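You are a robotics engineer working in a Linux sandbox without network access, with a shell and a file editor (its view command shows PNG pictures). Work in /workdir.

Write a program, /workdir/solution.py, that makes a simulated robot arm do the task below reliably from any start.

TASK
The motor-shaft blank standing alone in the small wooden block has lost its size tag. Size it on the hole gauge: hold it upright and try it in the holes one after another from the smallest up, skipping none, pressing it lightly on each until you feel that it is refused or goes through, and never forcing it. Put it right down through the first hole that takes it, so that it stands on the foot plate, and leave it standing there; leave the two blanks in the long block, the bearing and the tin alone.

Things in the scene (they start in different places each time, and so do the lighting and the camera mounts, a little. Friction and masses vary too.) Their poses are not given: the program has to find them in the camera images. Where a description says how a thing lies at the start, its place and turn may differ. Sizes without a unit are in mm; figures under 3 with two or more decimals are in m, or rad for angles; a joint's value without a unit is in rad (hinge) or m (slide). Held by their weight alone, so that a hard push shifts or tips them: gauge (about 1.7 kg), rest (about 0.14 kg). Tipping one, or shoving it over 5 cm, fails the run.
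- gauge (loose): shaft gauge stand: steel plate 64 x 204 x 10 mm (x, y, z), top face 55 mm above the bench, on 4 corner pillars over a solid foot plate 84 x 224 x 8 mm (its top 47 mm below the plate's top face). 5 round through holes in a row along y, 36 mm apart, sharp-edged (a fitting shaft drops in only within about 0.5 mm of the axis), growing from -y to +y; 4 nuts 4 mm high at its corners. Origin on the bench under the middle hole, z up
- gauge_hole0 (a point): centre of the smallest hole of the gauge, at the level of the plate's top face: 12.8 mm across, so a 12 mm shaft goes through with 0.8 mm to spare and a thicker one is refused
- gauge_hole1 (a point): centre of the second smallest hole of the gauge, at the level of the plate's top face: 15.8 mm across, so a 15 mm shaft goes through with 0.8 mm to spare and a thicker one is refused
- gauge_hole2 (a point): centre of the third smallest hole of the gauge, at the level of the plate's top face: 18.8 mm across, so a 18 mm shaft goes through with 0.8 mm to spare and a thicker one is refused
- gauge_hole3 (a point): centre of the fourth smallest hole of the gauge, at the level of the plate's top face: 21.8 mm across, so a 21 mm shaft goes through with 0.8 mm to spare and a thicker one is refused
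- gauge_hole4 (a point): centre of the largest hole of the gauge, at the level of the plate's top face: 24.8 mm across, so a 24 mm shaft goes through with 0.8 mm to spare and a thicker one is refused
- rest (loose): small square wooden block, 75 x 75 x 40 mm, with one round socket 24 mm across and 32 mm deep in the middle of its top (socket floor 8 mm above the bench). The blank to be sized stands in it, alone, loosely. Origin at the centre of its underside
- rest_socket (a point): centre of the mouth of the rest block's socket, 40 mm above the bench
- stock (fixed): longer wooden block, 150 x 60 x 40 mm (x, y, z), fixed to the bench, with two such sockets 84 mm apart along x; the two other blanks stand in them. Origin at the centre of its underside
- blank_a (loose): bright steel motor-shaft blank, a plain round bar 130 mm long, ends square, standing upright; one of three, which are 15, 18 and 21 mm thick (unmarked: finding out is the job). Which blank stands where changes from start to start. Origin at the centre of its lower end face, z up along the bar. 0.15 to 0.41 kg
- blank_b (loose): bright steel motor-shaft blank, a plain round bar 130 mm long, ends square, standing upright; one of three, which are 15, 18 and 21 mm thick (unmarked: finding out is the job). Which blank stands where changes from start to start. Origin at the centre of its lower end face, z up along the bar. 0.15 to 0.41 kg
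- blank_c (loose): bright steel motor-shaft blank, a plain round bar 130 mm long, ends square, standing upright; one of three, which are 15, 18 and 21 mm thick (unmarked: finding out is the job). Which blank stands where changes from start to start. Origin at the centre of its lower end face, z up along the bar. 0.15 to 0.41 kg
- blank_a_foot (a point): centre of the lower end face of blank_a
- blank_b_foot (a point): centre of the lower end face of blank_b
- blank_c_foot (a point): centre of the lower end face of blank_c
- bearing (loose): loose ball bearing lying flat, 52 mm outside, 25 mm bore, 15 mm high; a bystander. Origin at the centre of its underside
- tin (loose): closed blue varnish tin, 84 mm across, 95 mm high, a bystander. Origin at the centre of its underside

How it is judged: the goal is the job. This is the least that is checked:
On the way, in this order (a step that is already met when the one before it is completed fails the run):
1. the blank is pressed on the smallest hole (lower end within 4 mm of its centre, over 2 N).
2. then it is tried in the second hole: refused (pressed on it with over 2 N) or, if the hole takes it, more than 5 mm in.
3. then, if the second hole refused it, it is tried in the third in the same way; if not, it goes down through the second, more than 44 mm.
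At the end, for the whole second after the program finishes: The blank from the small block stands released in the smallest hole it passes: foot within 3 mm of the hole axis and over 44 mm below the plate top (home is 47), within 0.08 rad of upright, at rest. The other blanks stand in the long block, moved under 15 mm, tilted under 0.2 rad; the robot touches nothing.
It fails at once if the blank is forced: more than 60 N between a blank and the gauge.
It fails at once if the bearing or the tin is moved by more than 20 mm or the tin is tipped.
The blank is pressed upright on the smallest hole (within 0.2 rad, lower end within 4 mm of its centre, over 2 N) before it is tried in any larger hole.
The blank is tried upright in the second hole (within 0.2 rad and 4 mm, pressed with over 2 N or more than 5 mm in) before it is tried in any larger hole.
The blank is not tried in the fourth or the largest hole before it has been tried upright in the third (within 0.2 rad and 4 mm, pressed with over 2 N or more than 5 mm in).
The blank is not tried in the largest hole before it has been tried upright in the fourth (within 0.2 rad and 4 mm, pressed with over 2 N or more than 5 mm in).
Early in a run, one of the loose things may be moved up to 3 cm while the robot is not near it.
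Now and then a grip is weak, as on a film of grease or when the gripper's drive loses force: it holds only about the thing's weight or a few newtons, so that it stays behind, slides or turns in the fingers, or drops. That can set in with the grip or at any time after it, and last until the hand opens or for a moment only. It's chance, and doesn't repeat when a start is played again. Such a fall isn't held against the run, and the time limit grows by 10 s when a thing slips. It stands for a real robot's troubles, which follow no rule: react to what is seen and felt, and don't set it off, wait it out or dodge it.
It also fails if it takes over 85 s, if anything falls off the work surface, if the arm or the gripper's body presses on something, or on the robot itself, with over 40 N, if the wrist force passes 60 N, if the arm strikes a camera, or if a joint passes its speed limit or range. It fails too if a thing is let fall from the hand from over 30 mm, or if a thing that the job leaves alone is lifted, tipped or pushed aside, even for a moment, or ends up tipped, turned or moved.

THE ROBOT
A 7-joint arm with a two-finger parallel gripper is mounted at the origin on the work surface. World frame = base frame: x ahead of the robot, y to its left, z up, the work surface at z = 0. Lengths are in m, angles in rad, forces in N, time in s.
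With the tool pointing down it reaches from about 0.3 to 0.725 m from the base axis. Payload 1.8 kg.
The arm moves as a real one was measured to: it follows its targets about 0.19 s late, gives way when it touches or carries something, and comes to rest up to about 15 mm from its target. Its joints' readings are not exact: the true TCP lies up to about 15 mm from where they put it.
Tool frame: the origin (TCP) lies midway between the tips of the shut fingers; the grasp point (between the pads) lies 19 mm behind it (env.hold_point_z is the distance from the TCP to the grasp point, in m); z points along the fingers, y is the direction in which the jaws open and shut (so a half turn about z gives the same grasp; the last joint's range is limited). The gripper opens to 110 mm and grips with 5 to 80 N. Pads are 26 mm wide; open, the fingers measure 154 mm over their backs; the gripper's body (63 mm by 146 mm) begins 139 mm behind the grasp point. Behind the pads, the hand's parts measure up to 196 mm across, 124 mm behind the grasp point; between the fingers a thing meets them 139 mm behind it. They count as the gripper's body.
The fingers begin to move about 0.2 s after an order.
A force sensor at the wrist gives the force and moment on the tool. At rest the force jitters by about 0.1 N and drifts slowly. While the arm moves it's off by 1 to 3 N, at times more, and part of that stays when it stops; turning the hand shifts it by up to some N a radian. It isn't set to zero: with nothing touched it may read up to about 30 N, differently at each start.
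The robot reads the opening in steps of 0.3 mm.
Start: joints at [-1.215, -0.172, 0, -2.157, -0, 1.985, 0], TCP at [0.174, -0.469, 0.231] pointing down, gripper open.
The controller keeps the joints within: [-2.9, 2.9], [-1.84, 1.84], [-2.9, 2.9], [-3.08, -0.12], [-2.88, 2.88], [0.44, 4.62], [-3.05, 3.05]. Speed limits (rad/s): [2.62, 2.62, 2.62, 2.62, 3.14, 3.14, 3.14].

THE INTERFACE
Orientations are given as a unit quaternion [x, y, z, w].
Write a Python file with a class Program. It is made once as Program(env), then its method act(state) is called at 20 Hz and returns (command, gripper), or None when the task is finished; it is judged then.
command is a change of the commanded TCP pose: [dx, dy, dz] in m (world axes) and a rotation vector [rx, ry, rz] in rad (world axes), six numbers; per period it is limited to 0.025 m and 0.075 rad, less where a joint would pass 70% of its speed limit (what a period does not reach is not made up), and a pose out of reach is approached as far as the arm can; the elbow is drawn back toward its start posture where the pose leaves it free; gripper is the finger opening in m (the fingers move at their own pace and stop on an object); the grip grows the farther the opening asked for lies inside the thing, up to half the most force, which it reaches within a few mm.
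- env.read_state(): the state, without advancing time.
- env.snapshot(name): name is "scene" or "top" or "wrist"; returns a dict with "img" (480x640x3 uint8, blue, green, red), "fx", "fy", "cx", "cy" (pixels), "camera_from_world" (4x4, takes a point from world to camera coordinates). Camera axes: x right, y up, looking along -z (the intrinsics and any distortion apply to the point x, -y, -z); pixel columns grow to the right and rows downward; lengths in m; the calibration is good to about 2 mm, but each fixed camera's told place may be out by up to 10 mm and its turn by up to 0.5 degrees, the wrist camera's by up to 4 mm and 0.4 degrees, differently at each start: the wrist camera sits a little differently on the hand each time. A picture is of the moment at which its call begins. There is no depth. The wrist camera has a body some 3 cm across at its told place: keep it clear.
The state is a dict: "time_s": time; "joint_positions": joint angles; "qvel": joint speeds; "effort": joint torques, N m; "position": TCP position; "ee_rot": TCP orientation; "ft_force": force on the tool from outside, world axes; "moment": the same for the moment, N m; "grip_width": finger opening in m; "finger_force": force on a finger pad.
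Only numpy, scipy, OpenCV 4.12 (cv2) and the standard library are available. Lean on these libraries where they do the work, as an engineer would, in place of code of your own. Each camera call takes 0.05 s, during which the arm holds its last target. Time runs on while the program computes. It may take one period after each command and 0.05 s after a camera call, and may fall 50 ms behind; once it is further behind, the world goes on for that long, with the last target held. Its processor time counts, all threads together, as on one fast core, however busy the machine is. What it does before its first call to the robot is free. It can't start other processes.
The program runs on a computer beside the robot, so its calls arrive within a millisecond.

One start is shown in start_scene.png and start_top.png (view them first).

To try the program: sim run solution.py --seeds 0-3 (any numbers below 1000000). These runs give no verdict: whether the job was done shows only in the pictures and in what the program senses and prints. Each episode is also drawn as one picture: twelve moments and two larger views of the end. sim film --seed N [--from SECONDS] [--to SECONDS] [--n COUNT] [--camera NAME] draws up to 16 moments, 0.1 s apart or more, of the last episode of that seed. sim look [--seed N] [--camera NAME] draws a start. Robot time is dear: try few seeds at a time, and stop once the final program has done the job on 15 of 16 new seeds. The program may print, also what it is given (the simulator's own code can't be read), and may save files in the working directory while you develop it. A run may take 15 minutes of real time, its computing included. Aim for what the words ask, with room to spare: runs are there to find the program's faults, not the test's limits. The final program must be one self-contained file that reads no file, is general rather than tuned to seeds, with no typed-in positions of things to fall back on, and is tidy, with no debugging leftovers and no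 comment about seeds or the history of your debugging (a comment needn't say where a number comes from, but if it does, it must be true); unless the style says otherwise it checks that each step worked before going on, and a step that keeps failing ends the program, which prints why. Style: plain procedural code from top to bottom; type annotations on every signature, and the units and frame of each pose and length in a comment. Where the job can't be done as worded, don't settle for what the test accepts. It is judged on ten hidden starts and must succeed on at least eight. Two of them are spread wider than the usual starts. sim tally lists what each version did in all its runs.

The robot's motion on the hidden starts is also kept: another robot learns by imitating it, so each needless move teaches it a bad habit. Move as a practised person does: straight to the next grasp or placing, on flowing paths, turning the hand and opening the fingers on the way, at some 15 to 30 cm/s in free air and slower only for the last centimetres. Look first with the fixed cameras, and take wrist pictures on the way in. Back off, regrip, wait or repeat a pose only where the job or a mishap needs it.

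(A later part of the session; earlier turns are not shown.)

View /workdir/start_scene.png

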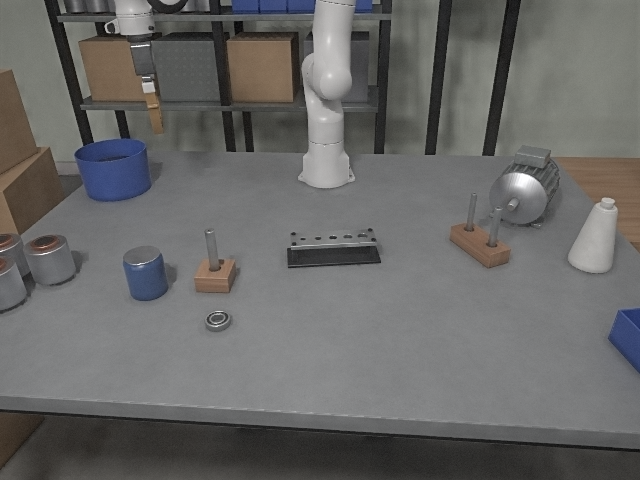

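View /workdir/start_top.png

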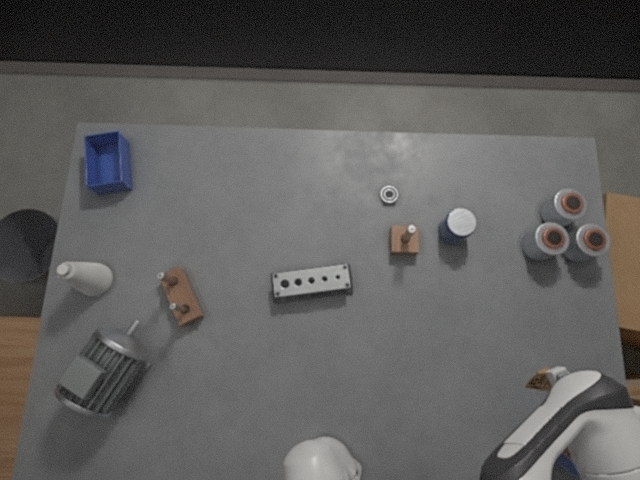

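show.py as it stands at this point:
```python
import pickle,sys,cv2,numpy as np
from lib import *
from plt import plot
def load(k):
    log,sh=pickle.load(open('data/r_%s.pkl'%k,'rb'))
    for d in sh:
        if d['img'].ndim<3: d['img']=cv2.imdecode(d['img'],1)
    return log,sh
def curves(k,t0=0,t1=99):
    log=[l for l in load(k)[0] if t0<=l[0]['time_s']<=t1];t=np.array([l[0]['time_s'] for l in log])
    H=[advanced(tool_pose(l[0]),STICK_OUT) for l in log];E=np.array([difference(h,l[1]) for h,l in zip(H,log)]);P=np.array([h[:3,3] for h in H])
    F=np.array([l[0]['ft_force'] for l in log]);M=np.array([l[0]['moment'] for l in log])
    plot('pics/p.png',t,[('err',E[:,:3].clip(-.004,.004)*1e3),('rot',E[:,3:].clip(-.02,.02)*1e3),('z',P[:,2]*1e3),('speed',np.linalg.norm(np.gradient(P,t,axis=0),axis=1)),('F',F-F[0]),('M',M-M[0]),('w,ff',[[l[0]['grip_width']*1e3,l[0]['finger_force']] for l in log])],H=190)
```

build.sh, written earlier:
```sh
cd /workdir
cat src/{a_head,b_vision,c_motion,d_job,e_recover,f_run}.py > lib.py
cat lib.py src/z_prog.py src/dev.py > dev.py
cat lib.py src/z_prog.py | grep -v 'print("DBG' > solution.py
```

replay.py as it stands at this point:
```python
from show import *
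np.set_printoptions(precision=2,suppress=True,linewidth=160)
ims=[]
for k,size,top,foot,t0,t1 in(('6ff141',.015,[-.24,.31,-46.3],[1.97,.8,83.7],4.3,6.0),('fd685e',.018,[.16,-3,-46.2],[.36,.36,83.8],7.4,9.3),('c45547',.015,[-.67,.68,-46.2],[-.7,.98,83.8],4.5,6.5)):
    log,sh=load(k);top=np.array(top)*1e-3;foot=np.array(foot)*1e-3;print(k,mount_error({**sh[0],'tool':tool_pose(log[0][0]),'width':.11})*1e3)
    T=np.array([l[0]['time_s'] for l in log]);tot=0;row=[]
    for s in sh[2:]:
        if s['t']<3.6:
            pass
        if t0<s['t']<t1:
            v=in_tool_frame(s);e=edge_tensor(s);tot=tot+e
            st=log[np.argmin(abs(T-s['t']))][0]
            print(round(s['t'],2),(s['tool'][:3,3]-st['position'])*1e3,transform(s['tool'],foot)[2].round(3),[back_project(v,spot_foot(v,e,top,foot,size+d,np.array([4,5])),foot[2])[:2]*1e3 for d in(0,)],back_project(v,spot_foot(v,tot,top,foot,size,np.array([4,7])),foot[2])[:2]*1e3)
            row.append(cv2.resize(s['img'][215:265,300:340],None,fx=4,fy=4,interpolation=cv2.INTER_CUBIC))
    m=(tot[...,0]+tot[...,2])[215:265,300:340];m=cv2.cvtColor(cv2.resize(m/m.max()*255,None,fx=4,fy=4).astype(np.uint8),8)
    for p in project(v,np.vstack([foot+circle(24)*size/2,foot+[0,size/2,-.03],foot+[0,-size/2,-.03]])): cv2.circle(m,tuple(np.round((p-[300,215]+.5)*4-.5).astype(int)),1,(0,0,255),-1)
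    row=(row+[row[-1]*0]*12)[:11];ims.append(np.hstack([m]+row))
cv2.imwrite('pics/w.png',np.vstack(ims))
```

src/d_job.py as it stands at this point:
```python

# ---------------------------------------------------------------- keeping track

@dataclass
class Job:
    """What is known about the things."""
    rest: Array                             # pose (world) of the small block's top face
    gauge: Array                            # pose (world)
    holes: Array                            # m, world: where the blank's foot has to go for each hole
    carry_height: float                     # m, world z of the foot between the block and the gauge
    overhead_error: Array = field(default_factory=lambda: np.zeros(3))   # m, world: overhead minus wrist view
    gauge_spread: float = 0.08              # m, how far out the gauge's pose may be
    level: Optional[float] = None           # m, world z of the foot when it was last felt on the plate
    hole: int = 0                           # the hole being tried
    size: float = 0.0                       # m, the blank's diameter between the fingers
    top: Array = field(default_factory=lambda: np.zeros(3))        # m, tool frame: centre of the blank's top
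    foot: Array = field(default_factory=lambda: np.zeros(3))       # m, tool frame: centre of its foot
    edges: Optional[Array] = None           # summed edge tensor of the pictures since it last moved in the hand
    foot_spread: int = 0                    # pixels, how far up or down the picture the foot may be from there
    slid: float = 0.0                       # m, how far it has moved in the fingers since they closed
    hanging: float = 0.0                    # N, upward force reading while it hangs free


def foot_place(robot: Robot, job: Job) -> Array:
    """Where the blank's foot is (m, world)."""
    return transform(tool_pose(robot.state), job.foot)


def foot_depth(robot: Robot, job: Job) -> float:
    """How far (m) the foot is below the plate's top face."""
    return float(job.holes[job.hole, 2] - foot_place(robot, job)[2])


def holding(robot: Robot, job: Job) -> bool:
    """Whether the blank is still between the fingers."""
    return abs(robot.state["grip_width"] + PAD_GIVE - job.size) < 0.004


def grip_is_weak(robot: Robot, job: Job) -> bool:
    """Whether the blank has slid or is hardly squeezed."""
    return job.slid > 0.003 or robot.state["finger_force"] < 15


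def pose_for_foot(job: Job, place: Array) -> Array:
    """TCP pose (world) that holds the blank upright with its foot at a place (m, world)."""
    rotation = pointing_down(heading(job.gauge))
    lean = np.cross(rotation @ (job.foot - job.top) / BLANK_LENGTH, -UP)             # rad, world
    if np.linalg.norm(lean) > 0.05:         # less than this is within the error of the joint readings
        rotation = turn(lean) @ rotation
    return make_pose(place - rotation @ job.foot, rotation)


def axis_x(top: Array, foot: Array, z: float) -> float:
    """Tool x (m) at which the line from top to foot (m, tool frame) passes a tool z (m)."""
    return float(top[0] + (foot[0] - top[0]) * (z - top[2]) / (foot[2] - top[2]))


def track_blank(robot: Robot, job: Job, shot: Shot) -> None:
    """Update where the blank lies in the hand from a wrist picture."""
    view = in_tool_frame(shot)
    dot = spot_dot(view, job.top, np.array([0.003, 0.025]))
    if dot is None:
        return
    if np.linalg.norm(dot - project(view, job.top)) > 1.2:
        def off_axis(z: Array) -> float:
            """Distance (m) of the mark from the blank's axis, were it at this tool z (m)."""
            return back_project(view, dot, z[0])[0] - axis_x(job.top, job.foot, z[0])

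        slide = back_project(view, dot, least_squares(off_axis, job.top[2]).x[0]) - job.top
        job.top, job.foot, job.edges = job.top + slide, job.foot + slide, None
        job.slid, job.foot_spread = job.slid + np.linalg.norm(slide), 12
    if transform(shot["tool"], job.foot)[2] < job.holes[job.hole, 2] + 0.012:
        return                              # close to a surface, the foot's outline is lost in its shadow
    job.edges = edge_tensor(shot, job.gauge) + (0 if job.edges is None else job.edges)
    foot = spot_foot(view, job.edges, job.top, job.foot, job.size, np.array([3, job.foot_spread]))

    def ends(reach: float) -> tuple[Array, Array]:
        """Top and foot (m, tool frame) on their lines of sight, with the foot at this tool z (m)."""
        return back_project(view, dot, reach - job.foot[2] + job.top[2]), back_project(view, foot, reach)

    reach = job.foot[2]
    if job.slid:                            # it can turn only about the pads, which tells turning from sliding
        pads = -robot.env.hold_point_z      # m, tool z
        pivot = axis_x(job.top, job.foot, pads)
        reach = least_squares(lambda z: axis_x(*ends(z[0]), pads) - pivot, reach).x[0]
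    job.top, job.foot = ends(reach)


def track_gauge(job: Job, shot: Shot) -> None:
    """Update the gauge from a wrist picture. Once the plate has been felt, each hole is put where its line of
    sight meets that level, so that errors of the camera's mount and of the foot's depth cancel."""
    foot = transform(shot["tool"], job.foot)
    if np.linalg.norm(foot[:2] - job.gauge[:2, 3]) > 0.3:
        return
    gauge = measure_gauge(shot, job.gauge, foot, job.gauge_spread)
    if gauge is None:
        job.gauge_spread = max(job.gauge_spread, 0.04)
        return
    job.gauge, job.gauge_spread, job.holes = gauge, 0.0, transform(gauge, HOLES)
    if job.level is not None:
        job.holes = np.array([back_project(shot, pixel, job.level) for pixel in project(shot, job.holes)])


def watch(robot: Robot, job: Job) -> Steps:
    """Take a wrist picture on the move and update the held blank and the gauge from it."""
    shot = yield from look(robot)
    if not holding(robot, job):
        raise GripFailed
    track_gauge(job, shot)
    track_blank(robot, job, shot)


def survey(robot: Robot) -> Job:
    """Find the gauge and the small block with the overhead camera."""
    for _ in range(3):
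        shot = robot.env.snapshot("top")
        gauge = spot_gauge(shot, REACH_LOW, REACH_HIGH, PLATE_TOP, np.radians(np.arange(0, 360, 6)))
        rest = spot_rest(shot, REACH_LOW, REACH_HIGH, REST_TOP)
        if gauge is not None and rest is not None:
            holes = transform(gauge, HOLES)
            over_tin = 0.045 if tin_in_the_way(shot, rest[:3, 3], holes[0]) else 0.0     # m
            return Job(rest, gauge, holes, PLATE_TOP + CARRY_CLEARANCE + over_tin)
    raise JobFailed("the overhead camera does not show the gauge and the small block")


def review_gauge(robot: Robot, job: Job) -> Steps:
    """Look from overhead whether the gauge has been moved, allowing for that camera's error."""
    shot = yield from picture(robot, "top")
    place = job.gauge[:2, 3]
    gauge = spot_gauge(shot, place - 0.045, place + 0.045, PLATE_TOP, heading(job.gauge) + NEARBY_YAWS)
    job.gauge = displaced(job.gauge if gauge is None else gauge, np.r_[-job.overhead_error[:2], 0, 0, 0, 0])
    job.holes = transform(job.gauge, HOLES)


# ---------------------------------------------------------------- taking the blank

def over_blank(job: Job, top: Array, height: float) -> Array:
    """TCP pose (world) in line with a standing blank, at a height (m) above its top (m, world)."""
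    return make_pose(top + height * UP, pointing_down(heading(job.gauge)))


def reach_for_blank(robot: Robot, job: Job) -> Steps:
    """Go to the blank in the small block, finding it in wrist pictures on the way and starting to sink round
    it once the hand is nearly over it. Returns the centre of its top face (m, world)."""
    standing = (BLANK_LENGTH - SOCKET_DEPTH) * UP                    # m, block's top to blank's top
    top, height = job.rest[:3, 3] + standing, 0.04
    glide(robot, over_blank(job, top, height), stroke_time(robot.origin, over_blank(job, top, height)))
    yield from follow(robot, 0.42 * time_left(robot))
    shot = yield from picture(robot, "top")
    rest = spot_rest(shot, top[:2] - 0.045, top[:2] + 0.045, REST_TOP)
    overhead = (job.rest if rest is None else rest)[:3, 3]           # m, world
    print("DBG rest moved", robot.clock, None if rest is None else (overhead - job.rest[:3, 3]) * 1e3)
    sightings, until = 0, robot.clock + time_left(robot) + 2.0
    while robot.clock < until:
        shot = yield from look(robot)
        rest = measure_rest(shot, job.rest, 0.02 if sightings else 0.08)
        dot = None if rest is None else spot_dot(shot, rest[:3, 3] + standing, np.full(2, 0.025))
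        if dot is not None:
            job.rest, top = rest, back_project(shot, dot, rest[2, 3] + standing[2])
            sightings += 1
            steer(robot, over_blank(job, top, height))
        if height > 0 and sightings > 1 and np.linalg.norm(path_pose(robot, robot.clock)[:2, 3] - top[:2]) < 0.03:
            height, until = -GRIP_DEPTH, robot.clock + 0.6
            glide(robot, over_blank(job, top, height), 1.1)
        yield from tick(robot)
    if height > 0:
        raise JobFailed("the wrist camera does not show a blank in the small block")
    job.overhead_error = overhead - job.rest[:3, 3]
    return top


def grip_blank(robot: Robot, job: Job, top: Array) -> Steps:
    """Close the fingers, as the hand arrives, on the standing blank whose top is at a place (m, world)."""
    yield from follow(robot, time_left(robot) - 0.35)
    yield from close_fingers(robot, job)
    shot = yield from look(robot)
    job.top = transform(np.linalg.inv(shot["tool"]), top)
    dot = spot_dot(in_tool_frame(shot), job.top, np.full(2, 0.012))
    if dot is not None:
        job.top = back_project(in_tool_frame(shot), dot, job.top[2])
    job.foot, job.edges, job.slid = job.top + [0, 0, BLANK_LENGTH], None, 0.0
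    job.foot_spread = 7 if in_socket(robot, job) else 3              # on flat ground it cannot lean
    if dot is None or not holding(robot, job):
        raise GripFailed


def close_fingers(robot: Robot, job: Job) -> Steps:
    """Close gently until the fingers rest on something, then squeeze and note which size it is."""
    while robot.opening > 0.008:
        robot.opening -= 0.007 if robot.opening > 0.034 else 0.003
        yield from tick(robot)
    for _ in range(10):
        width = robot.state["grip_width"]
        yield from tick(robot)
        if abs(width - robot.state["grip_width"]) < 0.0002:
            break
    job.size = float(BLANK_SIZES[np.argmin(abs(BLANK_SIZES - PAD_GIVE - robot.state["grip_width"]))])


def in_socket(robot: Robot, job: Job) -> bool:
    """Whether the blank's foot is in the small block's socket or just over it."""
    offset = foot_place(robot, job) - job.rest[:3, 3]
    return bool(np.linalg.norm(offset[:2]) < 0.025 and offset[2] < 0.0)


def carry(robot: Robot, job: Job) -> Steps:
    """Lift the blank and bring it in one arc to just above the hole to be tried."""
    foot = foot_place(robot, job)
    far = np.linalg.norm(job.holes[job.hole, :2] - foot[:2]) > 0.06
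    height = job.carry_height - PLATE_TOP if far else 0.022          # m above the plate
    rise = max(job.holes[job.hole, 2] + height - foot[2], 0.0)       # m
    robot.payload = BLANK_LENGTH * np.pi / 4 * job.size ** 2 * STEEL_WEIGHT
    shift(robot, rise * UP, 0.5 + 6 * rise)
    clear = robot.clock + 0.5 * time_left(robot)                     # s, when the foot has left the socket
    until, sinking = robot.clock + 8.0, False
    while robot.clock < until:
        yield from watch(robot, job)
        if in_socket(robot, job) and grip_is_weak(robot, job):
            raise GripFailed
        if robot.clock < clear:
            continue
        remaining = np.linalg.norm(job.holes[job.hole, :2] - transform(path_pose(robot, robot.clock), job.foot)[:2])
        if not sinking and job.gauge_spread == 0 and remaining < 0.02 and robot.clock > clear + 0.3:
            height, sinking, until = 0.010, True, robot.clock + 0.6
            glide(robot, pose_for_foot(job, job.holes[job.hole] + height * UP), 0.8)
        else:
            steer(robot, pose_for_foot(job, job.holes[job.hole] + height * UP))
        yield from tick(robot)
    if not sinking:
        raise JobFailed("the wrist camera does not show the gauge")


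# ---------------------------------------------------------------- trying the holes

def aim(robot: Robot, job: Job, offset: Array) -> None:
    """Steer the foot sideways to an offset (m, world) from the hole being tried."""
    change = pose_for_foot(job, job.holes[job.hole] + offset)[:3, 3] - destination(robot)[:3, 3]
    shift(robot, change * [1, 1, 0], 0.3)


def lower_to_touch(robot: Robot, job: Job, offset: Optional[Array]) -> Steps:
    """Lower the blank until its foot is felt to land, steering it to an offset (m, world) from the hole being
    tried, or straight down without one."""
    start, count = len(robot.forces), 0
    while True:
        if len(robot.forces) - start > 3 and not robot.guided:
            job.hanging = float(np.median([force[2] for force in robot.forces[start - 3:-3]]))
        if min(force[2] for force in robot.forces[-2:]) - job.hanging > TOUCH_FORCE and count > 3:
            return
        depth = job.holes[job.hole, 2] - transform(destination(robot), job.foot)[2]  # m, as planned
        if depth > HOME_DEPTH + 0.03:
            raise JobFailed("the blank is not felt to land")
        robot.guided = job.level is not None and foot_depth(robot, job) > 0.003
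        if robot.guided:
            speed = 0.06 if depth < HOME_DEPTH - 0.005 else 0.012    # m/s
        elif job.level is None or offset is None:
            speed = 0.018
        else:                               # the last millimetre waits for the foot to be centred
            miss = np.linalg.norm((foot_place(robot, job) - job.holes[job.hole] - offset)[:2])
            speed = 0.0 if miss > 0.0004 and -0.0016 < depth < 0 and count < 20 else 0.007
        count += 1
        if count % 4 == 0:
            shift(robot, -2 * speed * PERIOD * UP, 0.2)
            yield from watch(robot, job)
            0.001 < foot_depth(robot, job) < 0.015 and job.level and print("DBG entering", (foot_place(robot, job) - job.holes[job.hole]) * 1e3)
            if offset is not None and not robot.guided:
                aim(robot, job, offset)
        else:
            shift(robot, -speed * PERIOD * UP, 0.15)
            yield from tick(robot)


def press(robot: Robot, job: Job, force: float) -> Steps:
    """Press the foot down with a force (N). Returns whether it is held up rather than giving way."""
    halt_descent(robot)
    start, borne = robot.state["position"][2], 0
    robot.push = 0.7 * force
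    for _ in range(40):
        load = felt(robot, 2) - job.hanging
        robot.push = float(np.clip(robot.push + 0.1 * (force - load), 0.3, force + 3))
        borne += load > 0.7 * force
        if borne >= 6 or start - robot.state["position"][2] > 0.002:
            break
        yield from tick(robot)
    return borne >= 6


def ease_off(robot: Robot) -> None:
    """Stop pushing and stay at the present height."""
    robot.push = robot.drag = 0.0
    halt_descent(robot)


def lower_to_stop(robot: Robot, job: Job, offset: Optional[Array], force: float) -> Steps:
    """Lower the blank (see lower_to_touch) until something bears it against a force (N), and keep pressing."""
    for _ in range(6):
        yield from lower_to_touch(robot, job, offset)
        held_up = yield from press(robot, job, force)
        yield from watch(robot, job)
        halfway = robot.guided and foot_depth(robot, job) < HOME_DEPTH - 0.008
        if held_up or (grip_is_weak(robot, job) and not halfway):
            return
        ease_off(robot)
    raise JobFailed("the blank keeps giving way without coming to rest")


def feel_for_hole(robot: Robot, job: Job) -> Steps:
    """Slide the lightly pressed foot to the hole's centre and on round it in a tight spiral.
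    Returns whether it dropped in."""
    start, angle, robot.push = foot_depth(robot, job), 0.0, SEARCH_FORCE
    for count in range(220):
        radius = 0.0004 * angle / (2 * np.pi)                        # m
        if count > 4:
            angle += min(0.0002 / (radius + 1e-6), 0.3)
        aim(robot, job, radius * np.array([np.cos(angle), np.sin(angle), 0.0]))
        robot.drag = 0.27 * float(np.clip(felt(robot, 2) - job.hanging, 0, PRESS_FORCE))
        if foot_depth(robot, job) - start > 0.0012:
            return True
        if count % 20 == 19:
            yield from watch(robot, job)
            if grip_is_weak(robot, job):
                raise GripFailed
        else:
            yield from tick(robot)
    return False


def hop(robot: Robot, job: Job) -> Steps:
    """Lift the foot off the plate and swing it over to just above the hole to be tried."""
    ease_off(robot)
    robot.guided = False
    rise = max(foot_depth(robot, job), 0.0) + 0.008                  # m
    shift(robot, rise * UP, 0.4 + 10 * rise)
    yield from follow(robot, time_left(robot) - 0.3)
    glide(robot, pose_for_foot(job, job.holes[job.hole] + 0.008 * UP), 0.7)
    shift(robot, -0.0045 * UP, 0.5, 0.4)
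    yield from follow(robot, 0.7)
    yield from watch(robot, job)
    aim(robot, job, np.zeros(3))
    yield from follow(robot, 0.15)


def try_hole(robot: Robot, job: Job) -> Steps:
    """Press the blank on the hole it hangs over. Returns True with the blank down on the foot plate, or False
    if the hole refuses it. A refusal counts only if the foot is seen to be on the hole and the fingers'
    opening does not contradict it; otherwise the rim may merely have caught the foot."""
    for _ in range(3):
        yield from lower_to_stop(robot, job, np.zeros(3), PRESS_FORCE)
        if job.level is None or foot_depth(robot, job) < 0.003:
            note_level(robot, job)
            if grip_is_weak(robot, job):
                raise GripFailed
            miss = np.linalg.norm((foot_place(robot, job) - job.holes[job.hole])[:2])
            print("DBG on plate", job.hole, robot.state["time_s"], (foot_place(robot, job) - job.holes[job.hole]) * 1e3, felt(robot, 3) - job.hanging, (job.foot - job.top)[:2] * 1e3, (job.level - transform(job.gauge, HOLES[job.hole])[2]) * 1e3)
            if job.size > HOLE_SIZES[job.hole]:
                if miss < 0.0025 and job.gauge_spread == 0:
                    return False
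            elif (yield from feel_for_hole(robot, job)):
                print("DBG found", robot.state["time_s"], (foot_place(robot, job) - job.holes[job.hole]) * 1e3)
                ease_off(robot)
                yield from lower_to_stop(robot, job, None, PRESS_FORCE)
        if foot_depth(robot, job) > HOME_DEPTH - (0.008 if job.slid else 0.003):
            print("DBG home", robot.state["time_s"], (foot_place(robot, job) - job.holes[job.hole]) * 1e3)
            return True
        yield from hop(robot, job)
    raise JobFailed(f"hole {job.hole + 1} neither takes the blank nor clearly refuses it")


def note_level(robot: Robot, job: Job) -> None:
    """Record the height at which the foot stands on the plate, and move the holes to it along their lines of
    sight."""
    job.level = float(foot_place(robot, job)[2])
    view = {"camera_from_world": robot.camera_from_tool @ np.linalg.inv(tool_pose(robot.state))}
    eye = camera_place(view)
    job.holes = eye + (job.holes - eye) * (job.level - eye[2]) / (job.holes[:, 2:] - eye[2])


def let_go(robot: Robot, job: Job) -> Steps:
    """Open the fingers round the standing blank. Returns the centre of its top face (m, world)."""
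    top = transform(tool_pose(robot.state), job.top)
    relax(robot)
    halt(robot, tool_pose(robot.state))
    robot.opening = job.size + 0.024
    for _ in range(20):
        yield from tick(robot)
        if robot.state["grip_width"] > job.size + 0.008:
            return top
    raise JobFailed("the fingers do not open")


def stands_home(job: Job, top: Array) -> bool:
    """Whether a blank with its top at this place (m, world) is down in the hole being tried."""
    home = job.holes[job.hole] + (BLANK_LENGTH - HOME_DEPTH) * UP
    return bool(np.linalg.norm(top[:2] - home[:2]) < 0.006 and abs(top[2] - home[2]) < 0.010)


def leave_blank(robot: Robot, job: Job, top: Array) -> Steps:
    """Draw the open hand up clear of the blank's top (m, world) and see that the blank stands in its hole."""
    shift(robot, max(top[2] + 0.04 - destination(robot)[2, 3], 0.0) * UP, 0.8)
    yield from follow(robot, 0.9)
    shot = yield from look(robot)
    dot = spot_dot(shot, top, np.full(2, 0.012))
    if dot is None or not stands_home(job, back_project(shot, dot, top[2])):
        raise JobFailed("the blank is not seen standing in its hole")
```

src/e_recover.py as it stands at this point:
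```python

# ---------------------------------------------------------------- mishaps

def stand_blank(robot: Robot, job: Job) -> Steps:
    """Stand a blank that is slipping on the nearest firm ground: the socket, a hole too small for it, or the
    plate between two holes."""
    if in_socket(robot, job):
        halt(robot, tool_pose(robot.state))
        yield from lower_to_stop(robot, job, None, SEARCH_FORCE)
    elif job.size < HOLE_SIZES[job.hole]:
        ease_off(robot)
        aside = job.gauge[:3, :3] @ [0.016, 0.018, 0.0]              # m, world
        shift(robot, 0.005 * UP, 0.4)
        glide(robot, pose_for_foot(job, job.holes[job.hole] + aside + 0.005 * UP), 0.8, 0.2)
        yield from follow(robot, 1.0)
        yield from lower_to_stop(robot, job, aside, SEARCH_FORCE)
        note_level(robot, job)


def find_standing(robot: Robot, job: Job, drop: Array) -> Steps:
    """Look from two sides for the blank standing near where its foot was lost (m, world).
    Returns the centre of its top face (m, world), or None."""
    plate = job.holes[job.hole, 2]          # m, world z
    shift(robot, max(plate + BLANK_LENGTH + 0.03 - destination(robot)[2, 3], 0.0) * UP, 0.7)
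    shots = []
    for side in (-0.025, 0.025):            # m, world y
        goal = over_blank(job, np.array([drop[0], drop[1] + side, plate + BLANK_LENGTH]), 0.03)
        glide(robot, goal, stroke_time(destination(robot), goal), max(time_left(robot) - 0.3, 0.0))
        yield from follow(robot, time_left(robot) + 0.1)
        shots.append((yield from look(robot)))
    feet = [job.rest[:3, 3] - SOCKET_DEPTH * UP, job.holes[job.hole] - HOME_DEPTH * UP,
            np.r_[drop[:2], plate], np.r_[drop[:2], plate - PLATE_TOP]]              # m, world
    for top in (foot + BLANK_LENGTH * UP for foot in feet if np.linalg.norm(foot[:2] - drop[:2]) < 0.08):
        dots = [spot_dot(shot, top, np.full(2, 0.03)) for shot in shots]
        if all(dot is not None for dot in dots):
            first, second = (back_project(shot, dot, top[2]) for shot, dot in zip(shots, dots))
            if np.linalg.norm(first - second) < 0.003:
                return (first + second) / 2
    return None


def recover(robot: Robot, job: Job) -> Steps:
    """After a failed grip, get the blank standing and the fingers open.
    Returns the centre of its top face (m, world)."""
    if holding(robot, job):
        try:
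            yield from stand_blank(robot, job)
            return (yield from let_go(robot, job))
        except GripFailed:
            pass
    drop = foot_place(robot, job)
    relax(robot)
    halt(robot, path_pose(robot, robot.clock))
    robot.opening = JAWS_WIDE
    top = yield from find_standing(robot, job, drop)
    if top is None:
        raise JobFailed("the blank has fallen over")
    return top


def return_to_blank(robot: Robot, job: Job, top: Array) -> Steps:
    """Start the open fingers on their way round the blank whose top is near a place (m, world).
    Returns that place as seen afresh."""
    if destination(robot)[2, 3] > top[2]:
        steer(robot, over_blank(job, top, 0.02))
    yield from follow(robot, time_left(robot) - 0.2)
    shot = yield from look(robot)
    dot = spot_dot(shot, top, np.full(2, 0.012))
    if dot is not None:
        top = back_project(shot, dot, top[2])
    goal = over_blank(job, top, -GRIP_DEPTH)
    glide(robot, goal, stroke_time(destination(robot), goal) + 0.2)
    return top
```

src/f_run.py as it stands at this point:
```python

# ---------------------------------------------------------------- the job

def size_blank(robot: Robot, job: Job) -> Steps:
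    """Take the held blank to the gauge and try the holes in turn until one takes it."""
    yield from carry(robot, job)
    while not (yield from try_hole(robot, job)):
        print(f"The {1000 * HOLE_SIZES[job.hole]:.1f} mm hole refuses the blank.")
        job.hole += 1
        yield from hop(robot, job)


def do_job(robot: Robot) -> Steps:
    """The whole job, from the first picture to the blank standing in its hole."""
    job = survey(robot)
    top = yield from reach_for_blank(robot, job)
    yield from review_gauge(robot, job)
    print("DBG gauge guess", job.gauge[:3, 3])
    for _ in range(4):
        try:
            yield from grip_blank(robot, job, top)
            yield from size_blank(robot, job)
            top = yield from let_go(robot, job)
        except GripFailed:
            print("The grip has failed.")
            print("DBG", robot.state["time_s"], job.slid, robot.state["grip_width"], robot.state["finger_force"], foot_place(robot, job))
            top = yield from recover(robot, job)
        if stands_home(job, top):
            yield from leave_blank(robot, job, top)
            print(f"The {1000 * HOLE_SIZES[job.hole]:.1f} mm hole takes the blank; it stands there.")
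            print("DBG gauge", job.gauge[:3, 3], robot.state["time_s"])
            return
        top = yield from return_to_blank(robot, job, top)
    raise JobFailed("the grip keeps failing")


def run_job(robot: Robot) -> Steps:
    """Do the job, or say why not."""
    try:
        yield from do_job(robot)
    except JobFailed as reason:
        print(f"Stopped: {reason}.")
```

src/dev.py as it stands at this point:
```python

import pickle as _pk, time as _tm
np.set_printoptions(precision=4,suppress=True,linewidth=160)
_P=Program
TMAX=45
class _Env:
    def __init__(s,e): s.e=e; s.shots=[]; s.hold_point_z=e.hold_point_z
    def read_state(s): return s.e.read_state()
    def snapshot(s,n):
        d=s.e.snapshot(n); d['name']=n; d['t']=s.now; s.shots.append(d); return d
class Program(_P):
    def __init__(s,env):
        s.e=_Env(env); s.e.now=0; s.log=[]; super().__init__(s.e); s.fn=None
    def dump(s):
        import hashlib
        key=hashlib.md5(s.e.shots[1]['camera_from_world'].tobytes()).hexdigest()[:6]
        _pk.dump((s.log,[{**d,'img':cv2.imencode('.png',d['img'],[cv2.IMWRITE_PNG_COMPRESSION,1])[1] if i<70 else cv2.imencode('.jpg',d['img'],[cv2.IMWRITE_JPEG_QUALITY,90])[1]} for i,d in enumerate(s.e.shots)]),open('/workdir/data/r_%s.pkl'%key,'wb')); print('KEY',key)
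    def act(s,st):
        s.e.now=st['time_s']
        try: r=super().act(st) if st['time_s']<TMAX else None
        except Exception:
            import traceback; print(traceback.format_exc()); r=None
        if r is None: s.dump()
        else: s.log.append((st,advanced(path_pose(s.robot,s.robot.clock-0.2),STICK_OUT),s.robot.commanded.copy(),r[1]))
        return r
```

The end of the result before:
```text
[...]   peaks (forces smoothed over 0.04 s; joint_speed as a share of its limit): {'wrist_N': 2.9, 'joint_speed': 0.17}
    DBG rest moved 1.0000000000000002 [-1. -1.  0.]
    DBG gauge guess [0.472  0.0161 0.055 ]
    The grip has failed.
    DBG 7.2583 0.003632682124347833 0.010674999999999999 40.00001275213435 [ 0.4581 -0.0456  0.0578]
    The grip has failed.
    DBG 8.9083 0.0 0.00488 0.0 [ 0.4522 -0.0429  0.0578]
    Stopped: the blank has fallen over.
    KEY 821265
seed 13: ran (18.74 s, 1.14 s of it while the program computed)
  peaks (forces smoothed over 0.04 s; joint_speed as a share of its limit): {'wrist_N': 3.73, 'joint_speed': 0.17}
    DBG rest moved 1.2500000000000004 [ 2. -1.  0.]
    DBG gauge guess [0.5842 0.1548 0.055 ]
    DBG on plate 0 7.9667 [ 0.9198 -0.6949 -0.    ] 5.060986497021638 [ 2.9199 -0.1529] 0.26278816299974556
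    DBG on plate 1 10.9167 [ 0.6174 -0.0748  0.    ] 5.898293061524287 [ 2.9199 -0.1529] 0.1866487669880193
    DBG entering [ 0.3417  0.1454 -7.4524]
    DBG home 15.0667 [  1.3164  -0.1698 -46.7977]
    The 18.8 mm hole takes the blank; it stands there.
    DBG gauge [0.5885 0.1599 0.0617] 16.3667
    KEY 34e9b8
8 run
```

```bash
cd /workdir; python3 - <<'E'
from show import *
log,sh=load('821265');curves('821265',2)
ss=[s for s in sh if s['name']=='wrist' and s['t']>2.9];ss=ss[:2]+ss[-22:]
ims=[cv2.putText(cv2.resize(s['img'][170:350,260:380],None,fx=2,fy=2),'%.2f'%s['t'],(0,15),0,.5,(0,0,255)) for s in ss]
cv2.imwrite('pics/w.png',np.vstack([np.hstack(ims[i*8:i*8+8]) for i in range(3)]))
E
sim film --seed 12 --from 6.5 --to 10 --n 12
```

View /workdir/pics/w.png

View /workdir/pics/p.png

```text
picture: /workdir/pics/part_0_12.png
```

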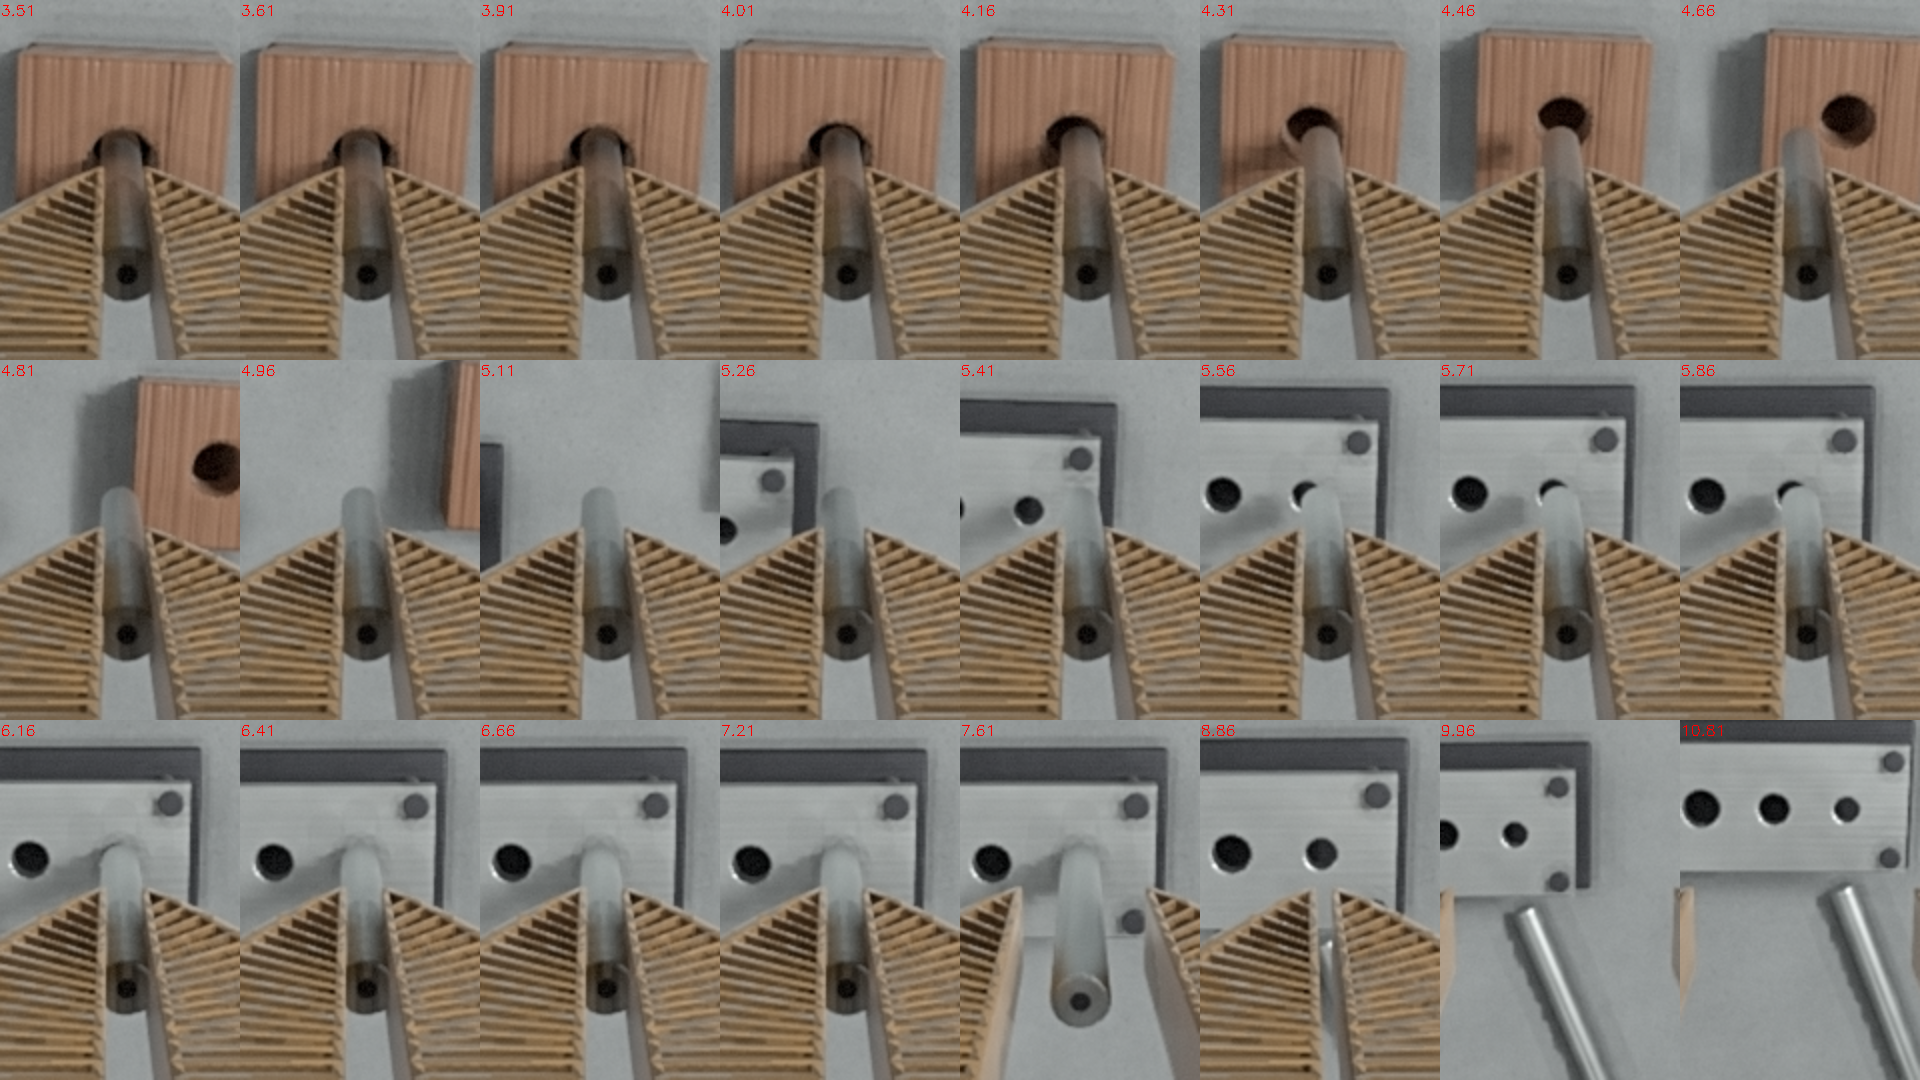

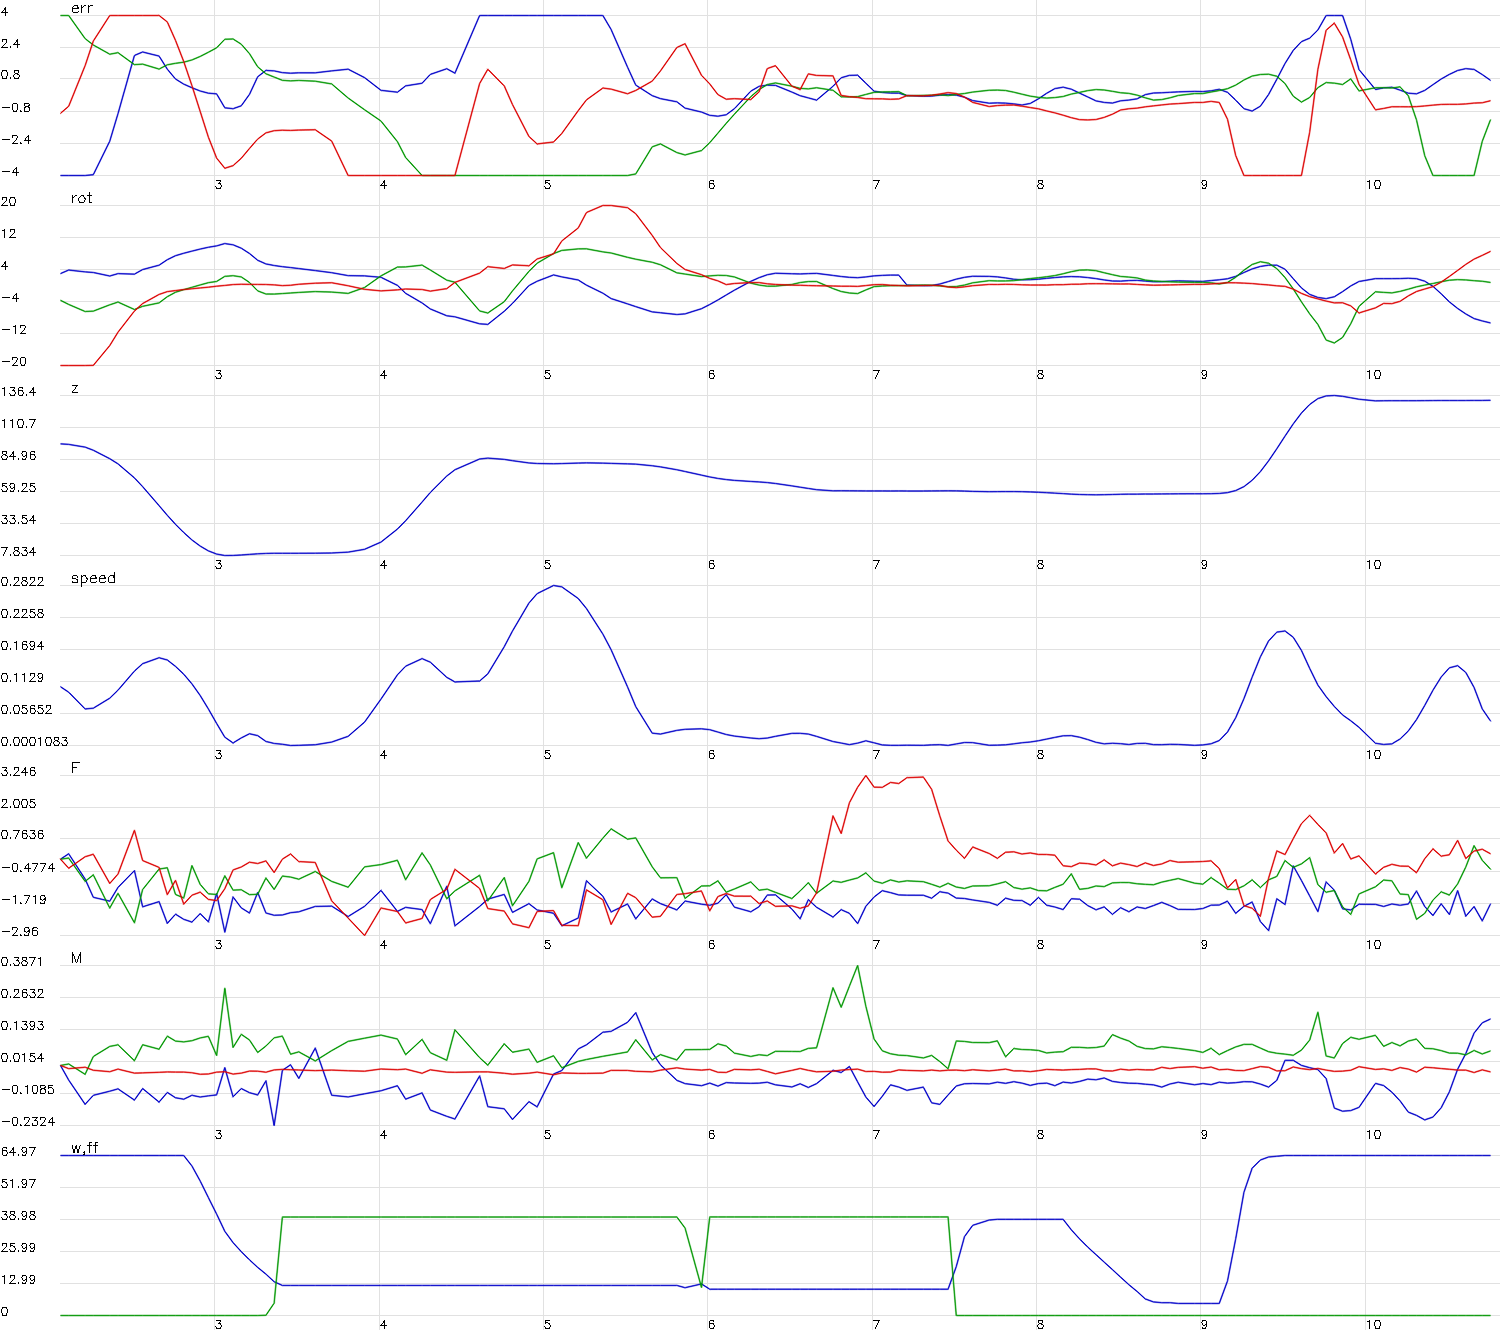

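```bash
cd /workdir; sim film --seed 12 --from 7.2 --to 8.7 --n 16 --camera wrist
```

```text
picture: /workdir/pics/part_1_12.png
```

View /workdir/pics/part_1_12.png

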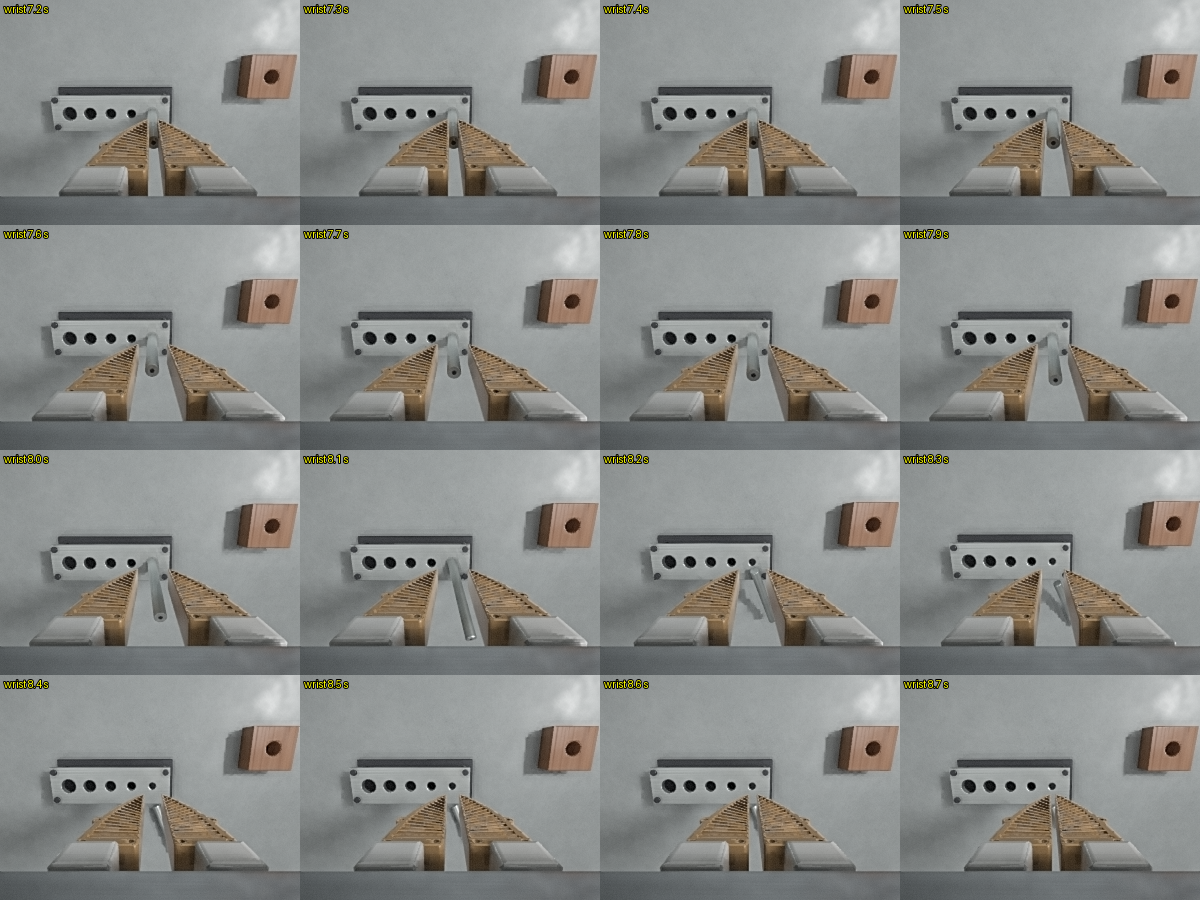

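```bash
cd /workdir; cat > ed.py <<'E'
def sub(f,*pairs):
    s=open('/workdir/src/'+f).read()
    for a,b in pairs:
        assert s.count(a)==1,(f,a,s.count(a)); s=s.replace(a,b)
    open('/workdir/src/'+f,'w').write(s)
def cut(f,a,b,new):
    s=open('/workdir/src/'+f).read();i=s.index(a);j=s.index(b,i) if b else len(s)
    open('/workdir/src/'+f,'w').write(s[:i]+new+s[j:])
E
python3 - <<'E'
from ed import *
cut('d_job.py','def grip_is_weak','def pose_for_foot','''def grip_is_weak(job: Job) -> bool:
    """Whether the blank is sliding in the fingers now, or has slid more than a brief slip accounts for."""
    return job.sliding or job.slid > 0.005


''')
cut('d_job.py','def review_gauge','# -----','''def review_gauge(robot: Robot, job: Job) -> Steps:
    """Look from overhead whether the gauge has been moved, allowing for that camera's error."""
    shot = yield from picture(robot, "top")
    place = (job.gauge[:3, 3] + job.overhead_error)[:2]
    gauge = spot_gauge(shot, place - 0.045, place + 0.045, PLATE_TOP, heading(job.gauge) + NEARBY_YAWS)
    if gauge is not None:
        job.gauge = make_pose(gauge[:3, 3] - job.overhead_error, gauge[:3, :3])
        job.holes = transform(job.gauge, HOLES)


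''')
cut('d_job.py','    yield from follow(robot, 0.42','    sightings, until','''    overhead = job.rest[:3, 3]              # m, world
    yield from follow(robot, 0.45 * time_left(robot))
''')
sub('d_job.py',
("    job.overhead_error = overhead - job.rest[:3, 3]\n","    job.overhead_error = (overhead - job.rest[:3, 3]) * [1, 1, 0]\n    job.gauge = make_pose(job.gauge[:3, 3] - job.overhead_error, job.gauge[:3, :3])\n    job.holes = transform(job.gauge, HOLES)\n"),
("    hanging: float","    sliding: bool = False                   # whether it moved between the last two pictures\n    hanging: float"),
("    if np.linalg.norm(dot - project(view, job.top)) > 1.2:\n","    job.sliding = bool(np.linalg.norm(dot - project(view, job.top)) > 1.2)\n    if job.sliding:\n"),
("job.foot, job.edges, job.slid = job.top + [0, 0, BLANK_LENGTH], None, 0.0","job.foot, job.edges, job.slid, job.sliding = job.top + [0, 0, BLANK_LENGTH], None, 0.0, False"),
("        if in_socket(robot, job) and grip_is_weak(robot, job):","        if in_socket(robot, job) and (job.slid > 0.002 or robot.state[\"finger_force\"] < 15):"),
("    clear = robot.clock + 0.5 * time_left(robot)                     # s, when the foot has left the socket\n","    clear = robot.clock + 0.5 * time_left(robot)                     # s, when the foot has left the socket\n    if job.gauge_spread:\n        yield from review_gauge(robot, job)\n"),
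("(grip_is_weak(robot, job) and not halfway)","(job.sliding and not halfway)"),
("            if grip_is_weak(robot, job):\n                raise GripFailed\n        else:","            if grip_is_weak(job):\n                raise GripFailed\n        else:"),
("            if grip_is_weak(robot, job):\n                raise GripFailed\n            miss","            if grip_is_weak(job):\n                raise GripFailed\n            miss"),
('''        elif job.level is None or offset is None:
            speed = 0.018
        else:                               # the last millimetre waits for the foot to be centred
            miss = np.linalg.norm((foot_place(robot, job) - job.holes[job.hole] - offset)[:2])
            speed = 0.0 if miss > 0.0004 and -0.0016 < depth < 0 and count < 20 else 0.007
''','''        elif offset is None:
            speed = 0.018
        else:                               # the last stretch waits for the foot to be centred
            speed, stretch, tolerance = (0.018, 0.007, 0.001) if job.level is None else (0.008, 0.0016, 0.0004)
            miss = np.linalg.norm((foot_place(robot, job) - job.holes[job.hole] - offset)[:2])
            if miss > tolerance and -stretch < depth < 0 and count < 16:
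                speed = 0.0
'''),
('''    robot.guided = False
    rise''','''    robot.guided = False
    if job.edges is None:                   # it has moved in the hand: lift it far enough to see its foot again
        yield from carry(robot, job)
        return
    rise'''),
('''def let_go(robot: Robot, job: Job) -> Steps:
    """Open the fingers round the standing blank. Returns the centre of its top face (m, world)."""''','''def let_go(robot: Robot, job: Job, gap: float) -> Steps:
    """Open the fingers to a gap (m) on each side of the standing blank.
    Returns the centre of its top face (m, world)."""'''),
("job.size + 0.024","job.size + 2 * gap"),("> job.size + 0.008:","> job.size + 0.002:"),
)
cut('e_recover.py','def stand_blank','def find_standing','''def stand_blank(robot: Robot, job: Job) -> Steps:
    """Stand a blank that is slipping on the nearest firm ground: the socket, or the solid plate beside the
    hole, since over a hole it would topple. The way there runs across the jaws, which keep it upright."""
    if in_socket(robot, job):
        halt(robot, tool_pose(robot.state))
        yield from lower_to_stop(robot, job, None, SEARCH_FORCE)
        return
    ease_off(robot)
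    aside = 0.017 * job.gauge[:3, 1]        # m, world
    shift(robot, 0.003 * UP, 0.4)
    glide(robot, pose_for_foot(job, job.holes[job.hole] + aside + 0.003 * UP), 0.8, 0.1)
    yield from follow(robot, 0.9)
    yield from lower_to_stop(robot, job, aside, SEARCH_FORCE)
    note_level(robot, job)


''')
sub('e_recover.py',("let_go(robot, job))","let_go(robot, job, 0.01 if in_socket(robot, job) else 0.005))"))
cut('e_recover.py','def return_to_blank',None,'''def return_to_blank(robot: Robot, job: Job, top: Array) -> Steps:
    """Start the open fingers on their way round the blank whose top is at a place (m, world)."""
    if destination(robot)[2, 3] > top[2]:
        steer(robot, over_blank(job, top, 0.02))
        yield from follow(robot, time_left(robot) - 0.2)
    goal = over_blank(job, top, -GRIP_DEPTH)
    glide(robot, goal, stroke_time(destination(robot), goal) + 0.1)

''')
sub('f_run.py',('''    yield from review_gauge(robot, job)
    print("DBG gauge guess", job.gauge[:3, 3])
''',''),("top = yield from return_to","yield from return_to"),("let_go(robot, job)","let_go(robot, job, 0.012)"))
sub('dev.py',("        if r is None: s.dump()","""        if r is not None and WEAK:
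            if s.tg is None and st['finger_force']>20: s.tg=st['time_s']
            if s.tg is not None and not s.over and st['time_s']>s.tg+WEAK[0]:
                if s.w is None: s.w=st['grip_width']+.0028; print('WEAK from',st['time_s'])
                if r[1]>s.w or st['time_s']>s.tg+WEAK[0]+WEAK[1]: s.over=True
                else: r=(r[0],s.w-WEAK[2])
        if r is None: s.dump()"""),("TMAX=45","TMAX=60\nWEAK=None"),("s.fn=None","s.tg=s.w=None; s.over=False"))
E
bash build.sh
cat > weak.sh <<'E'
# seed onset duration squeeze
sed "s/^WEAK=None/WEAK=($2,$3,$4)/" dev.py > devw.py; sim run devw.py --seeds $1 | grep -v -e drawn -e printed -e entering
E
bash weak.sh 12 3.0 99 0.0006; bash weak.sh 5 4.8 99 0.0006;  bash weak.sh 3 0.0 99 0.0003
```

```text
seed 12: ran (14.54 s, 0.94 s of it while the program computed)
  peaks (forces smoothed over 0.04 s; joint_speed as a share of its limit): {'wrist_N': 2.93, 'joint_speed': 0.17}
    WEAK from 6.4167
    DBG on plate 0 7.1667 [ 0.23   -0.0854  0.    ] 4.594299668746302 [1.9689 0.0318] -1.0107624794193983
    The 12.8 mm hole refuses the blank.
    DBG home 11.1167 [  1.4302  -0.5897 -47.9612]
    The 15.8 mm hole takes the blank; it stands there.
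    DBG gauge [0.4748 0.026  0.0609] 12.3667
    KEY 821265
1 run
seed 5: ran (29.55 s, 1.45 s of it while the program computed)
  peaks (forces smoothed over 0.04 s; joint_speed as a share of its limit): {'wrist_N': 4.69, 'joint_speed': 0.21}
    DBG on plate 0 7.575 [ 1.4741 -1.0702 -0.    ] 5.505198843370591 [1.1663 0.4818] -1.8195992491717785
    The 12.8 mm hole refuses the blank.
    WEAK from 7.825
    DBG on plate 1 10.375 [-0.06    0.0782 -0.    ] 4.543122226960589 [1.1663 0.4818] -2.4774167646076304
    The 15.8 mm hole refuses the blank.
    The grip has failed.
    DBG 13.125 0.0017140870811709348 0.017384999999999998 1.2524129636585712 [0.5962 0.0774 0.0573]
    DBG on plate 2 19.825 [-0.0485 -0.169   0.    ] 3.9418118165875136 [3.6459 0.6908] -2.879370279009086
    DBG found 23.775 [-0.8552 -0.564  -1.6457]
    DBG home 25.625 [  1.1862  -0.7995 -46.6096]
    The 18.8 mm hole takes the blank; it stands there.
    DBG gauge [0.5966 0.0783 0.0584] 26.875
    KEY 77a560
1 run
seed 3: ran (7.16 s, 0.36 s of it while the program computed)
  peaks (forces smoothed over 0.04 s; joint_speed as a share of its limit): {'wrist_N': 2.7, 'joint_speed': 0.24}
    The grip has failed.
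    DBG 3.6167 0.0 0.0060999999999999995 0.0 [ 0.4223 -0.2659  0.0109]
    Stopped: the blank has fallen over.
    KEY c45547
1 run
```

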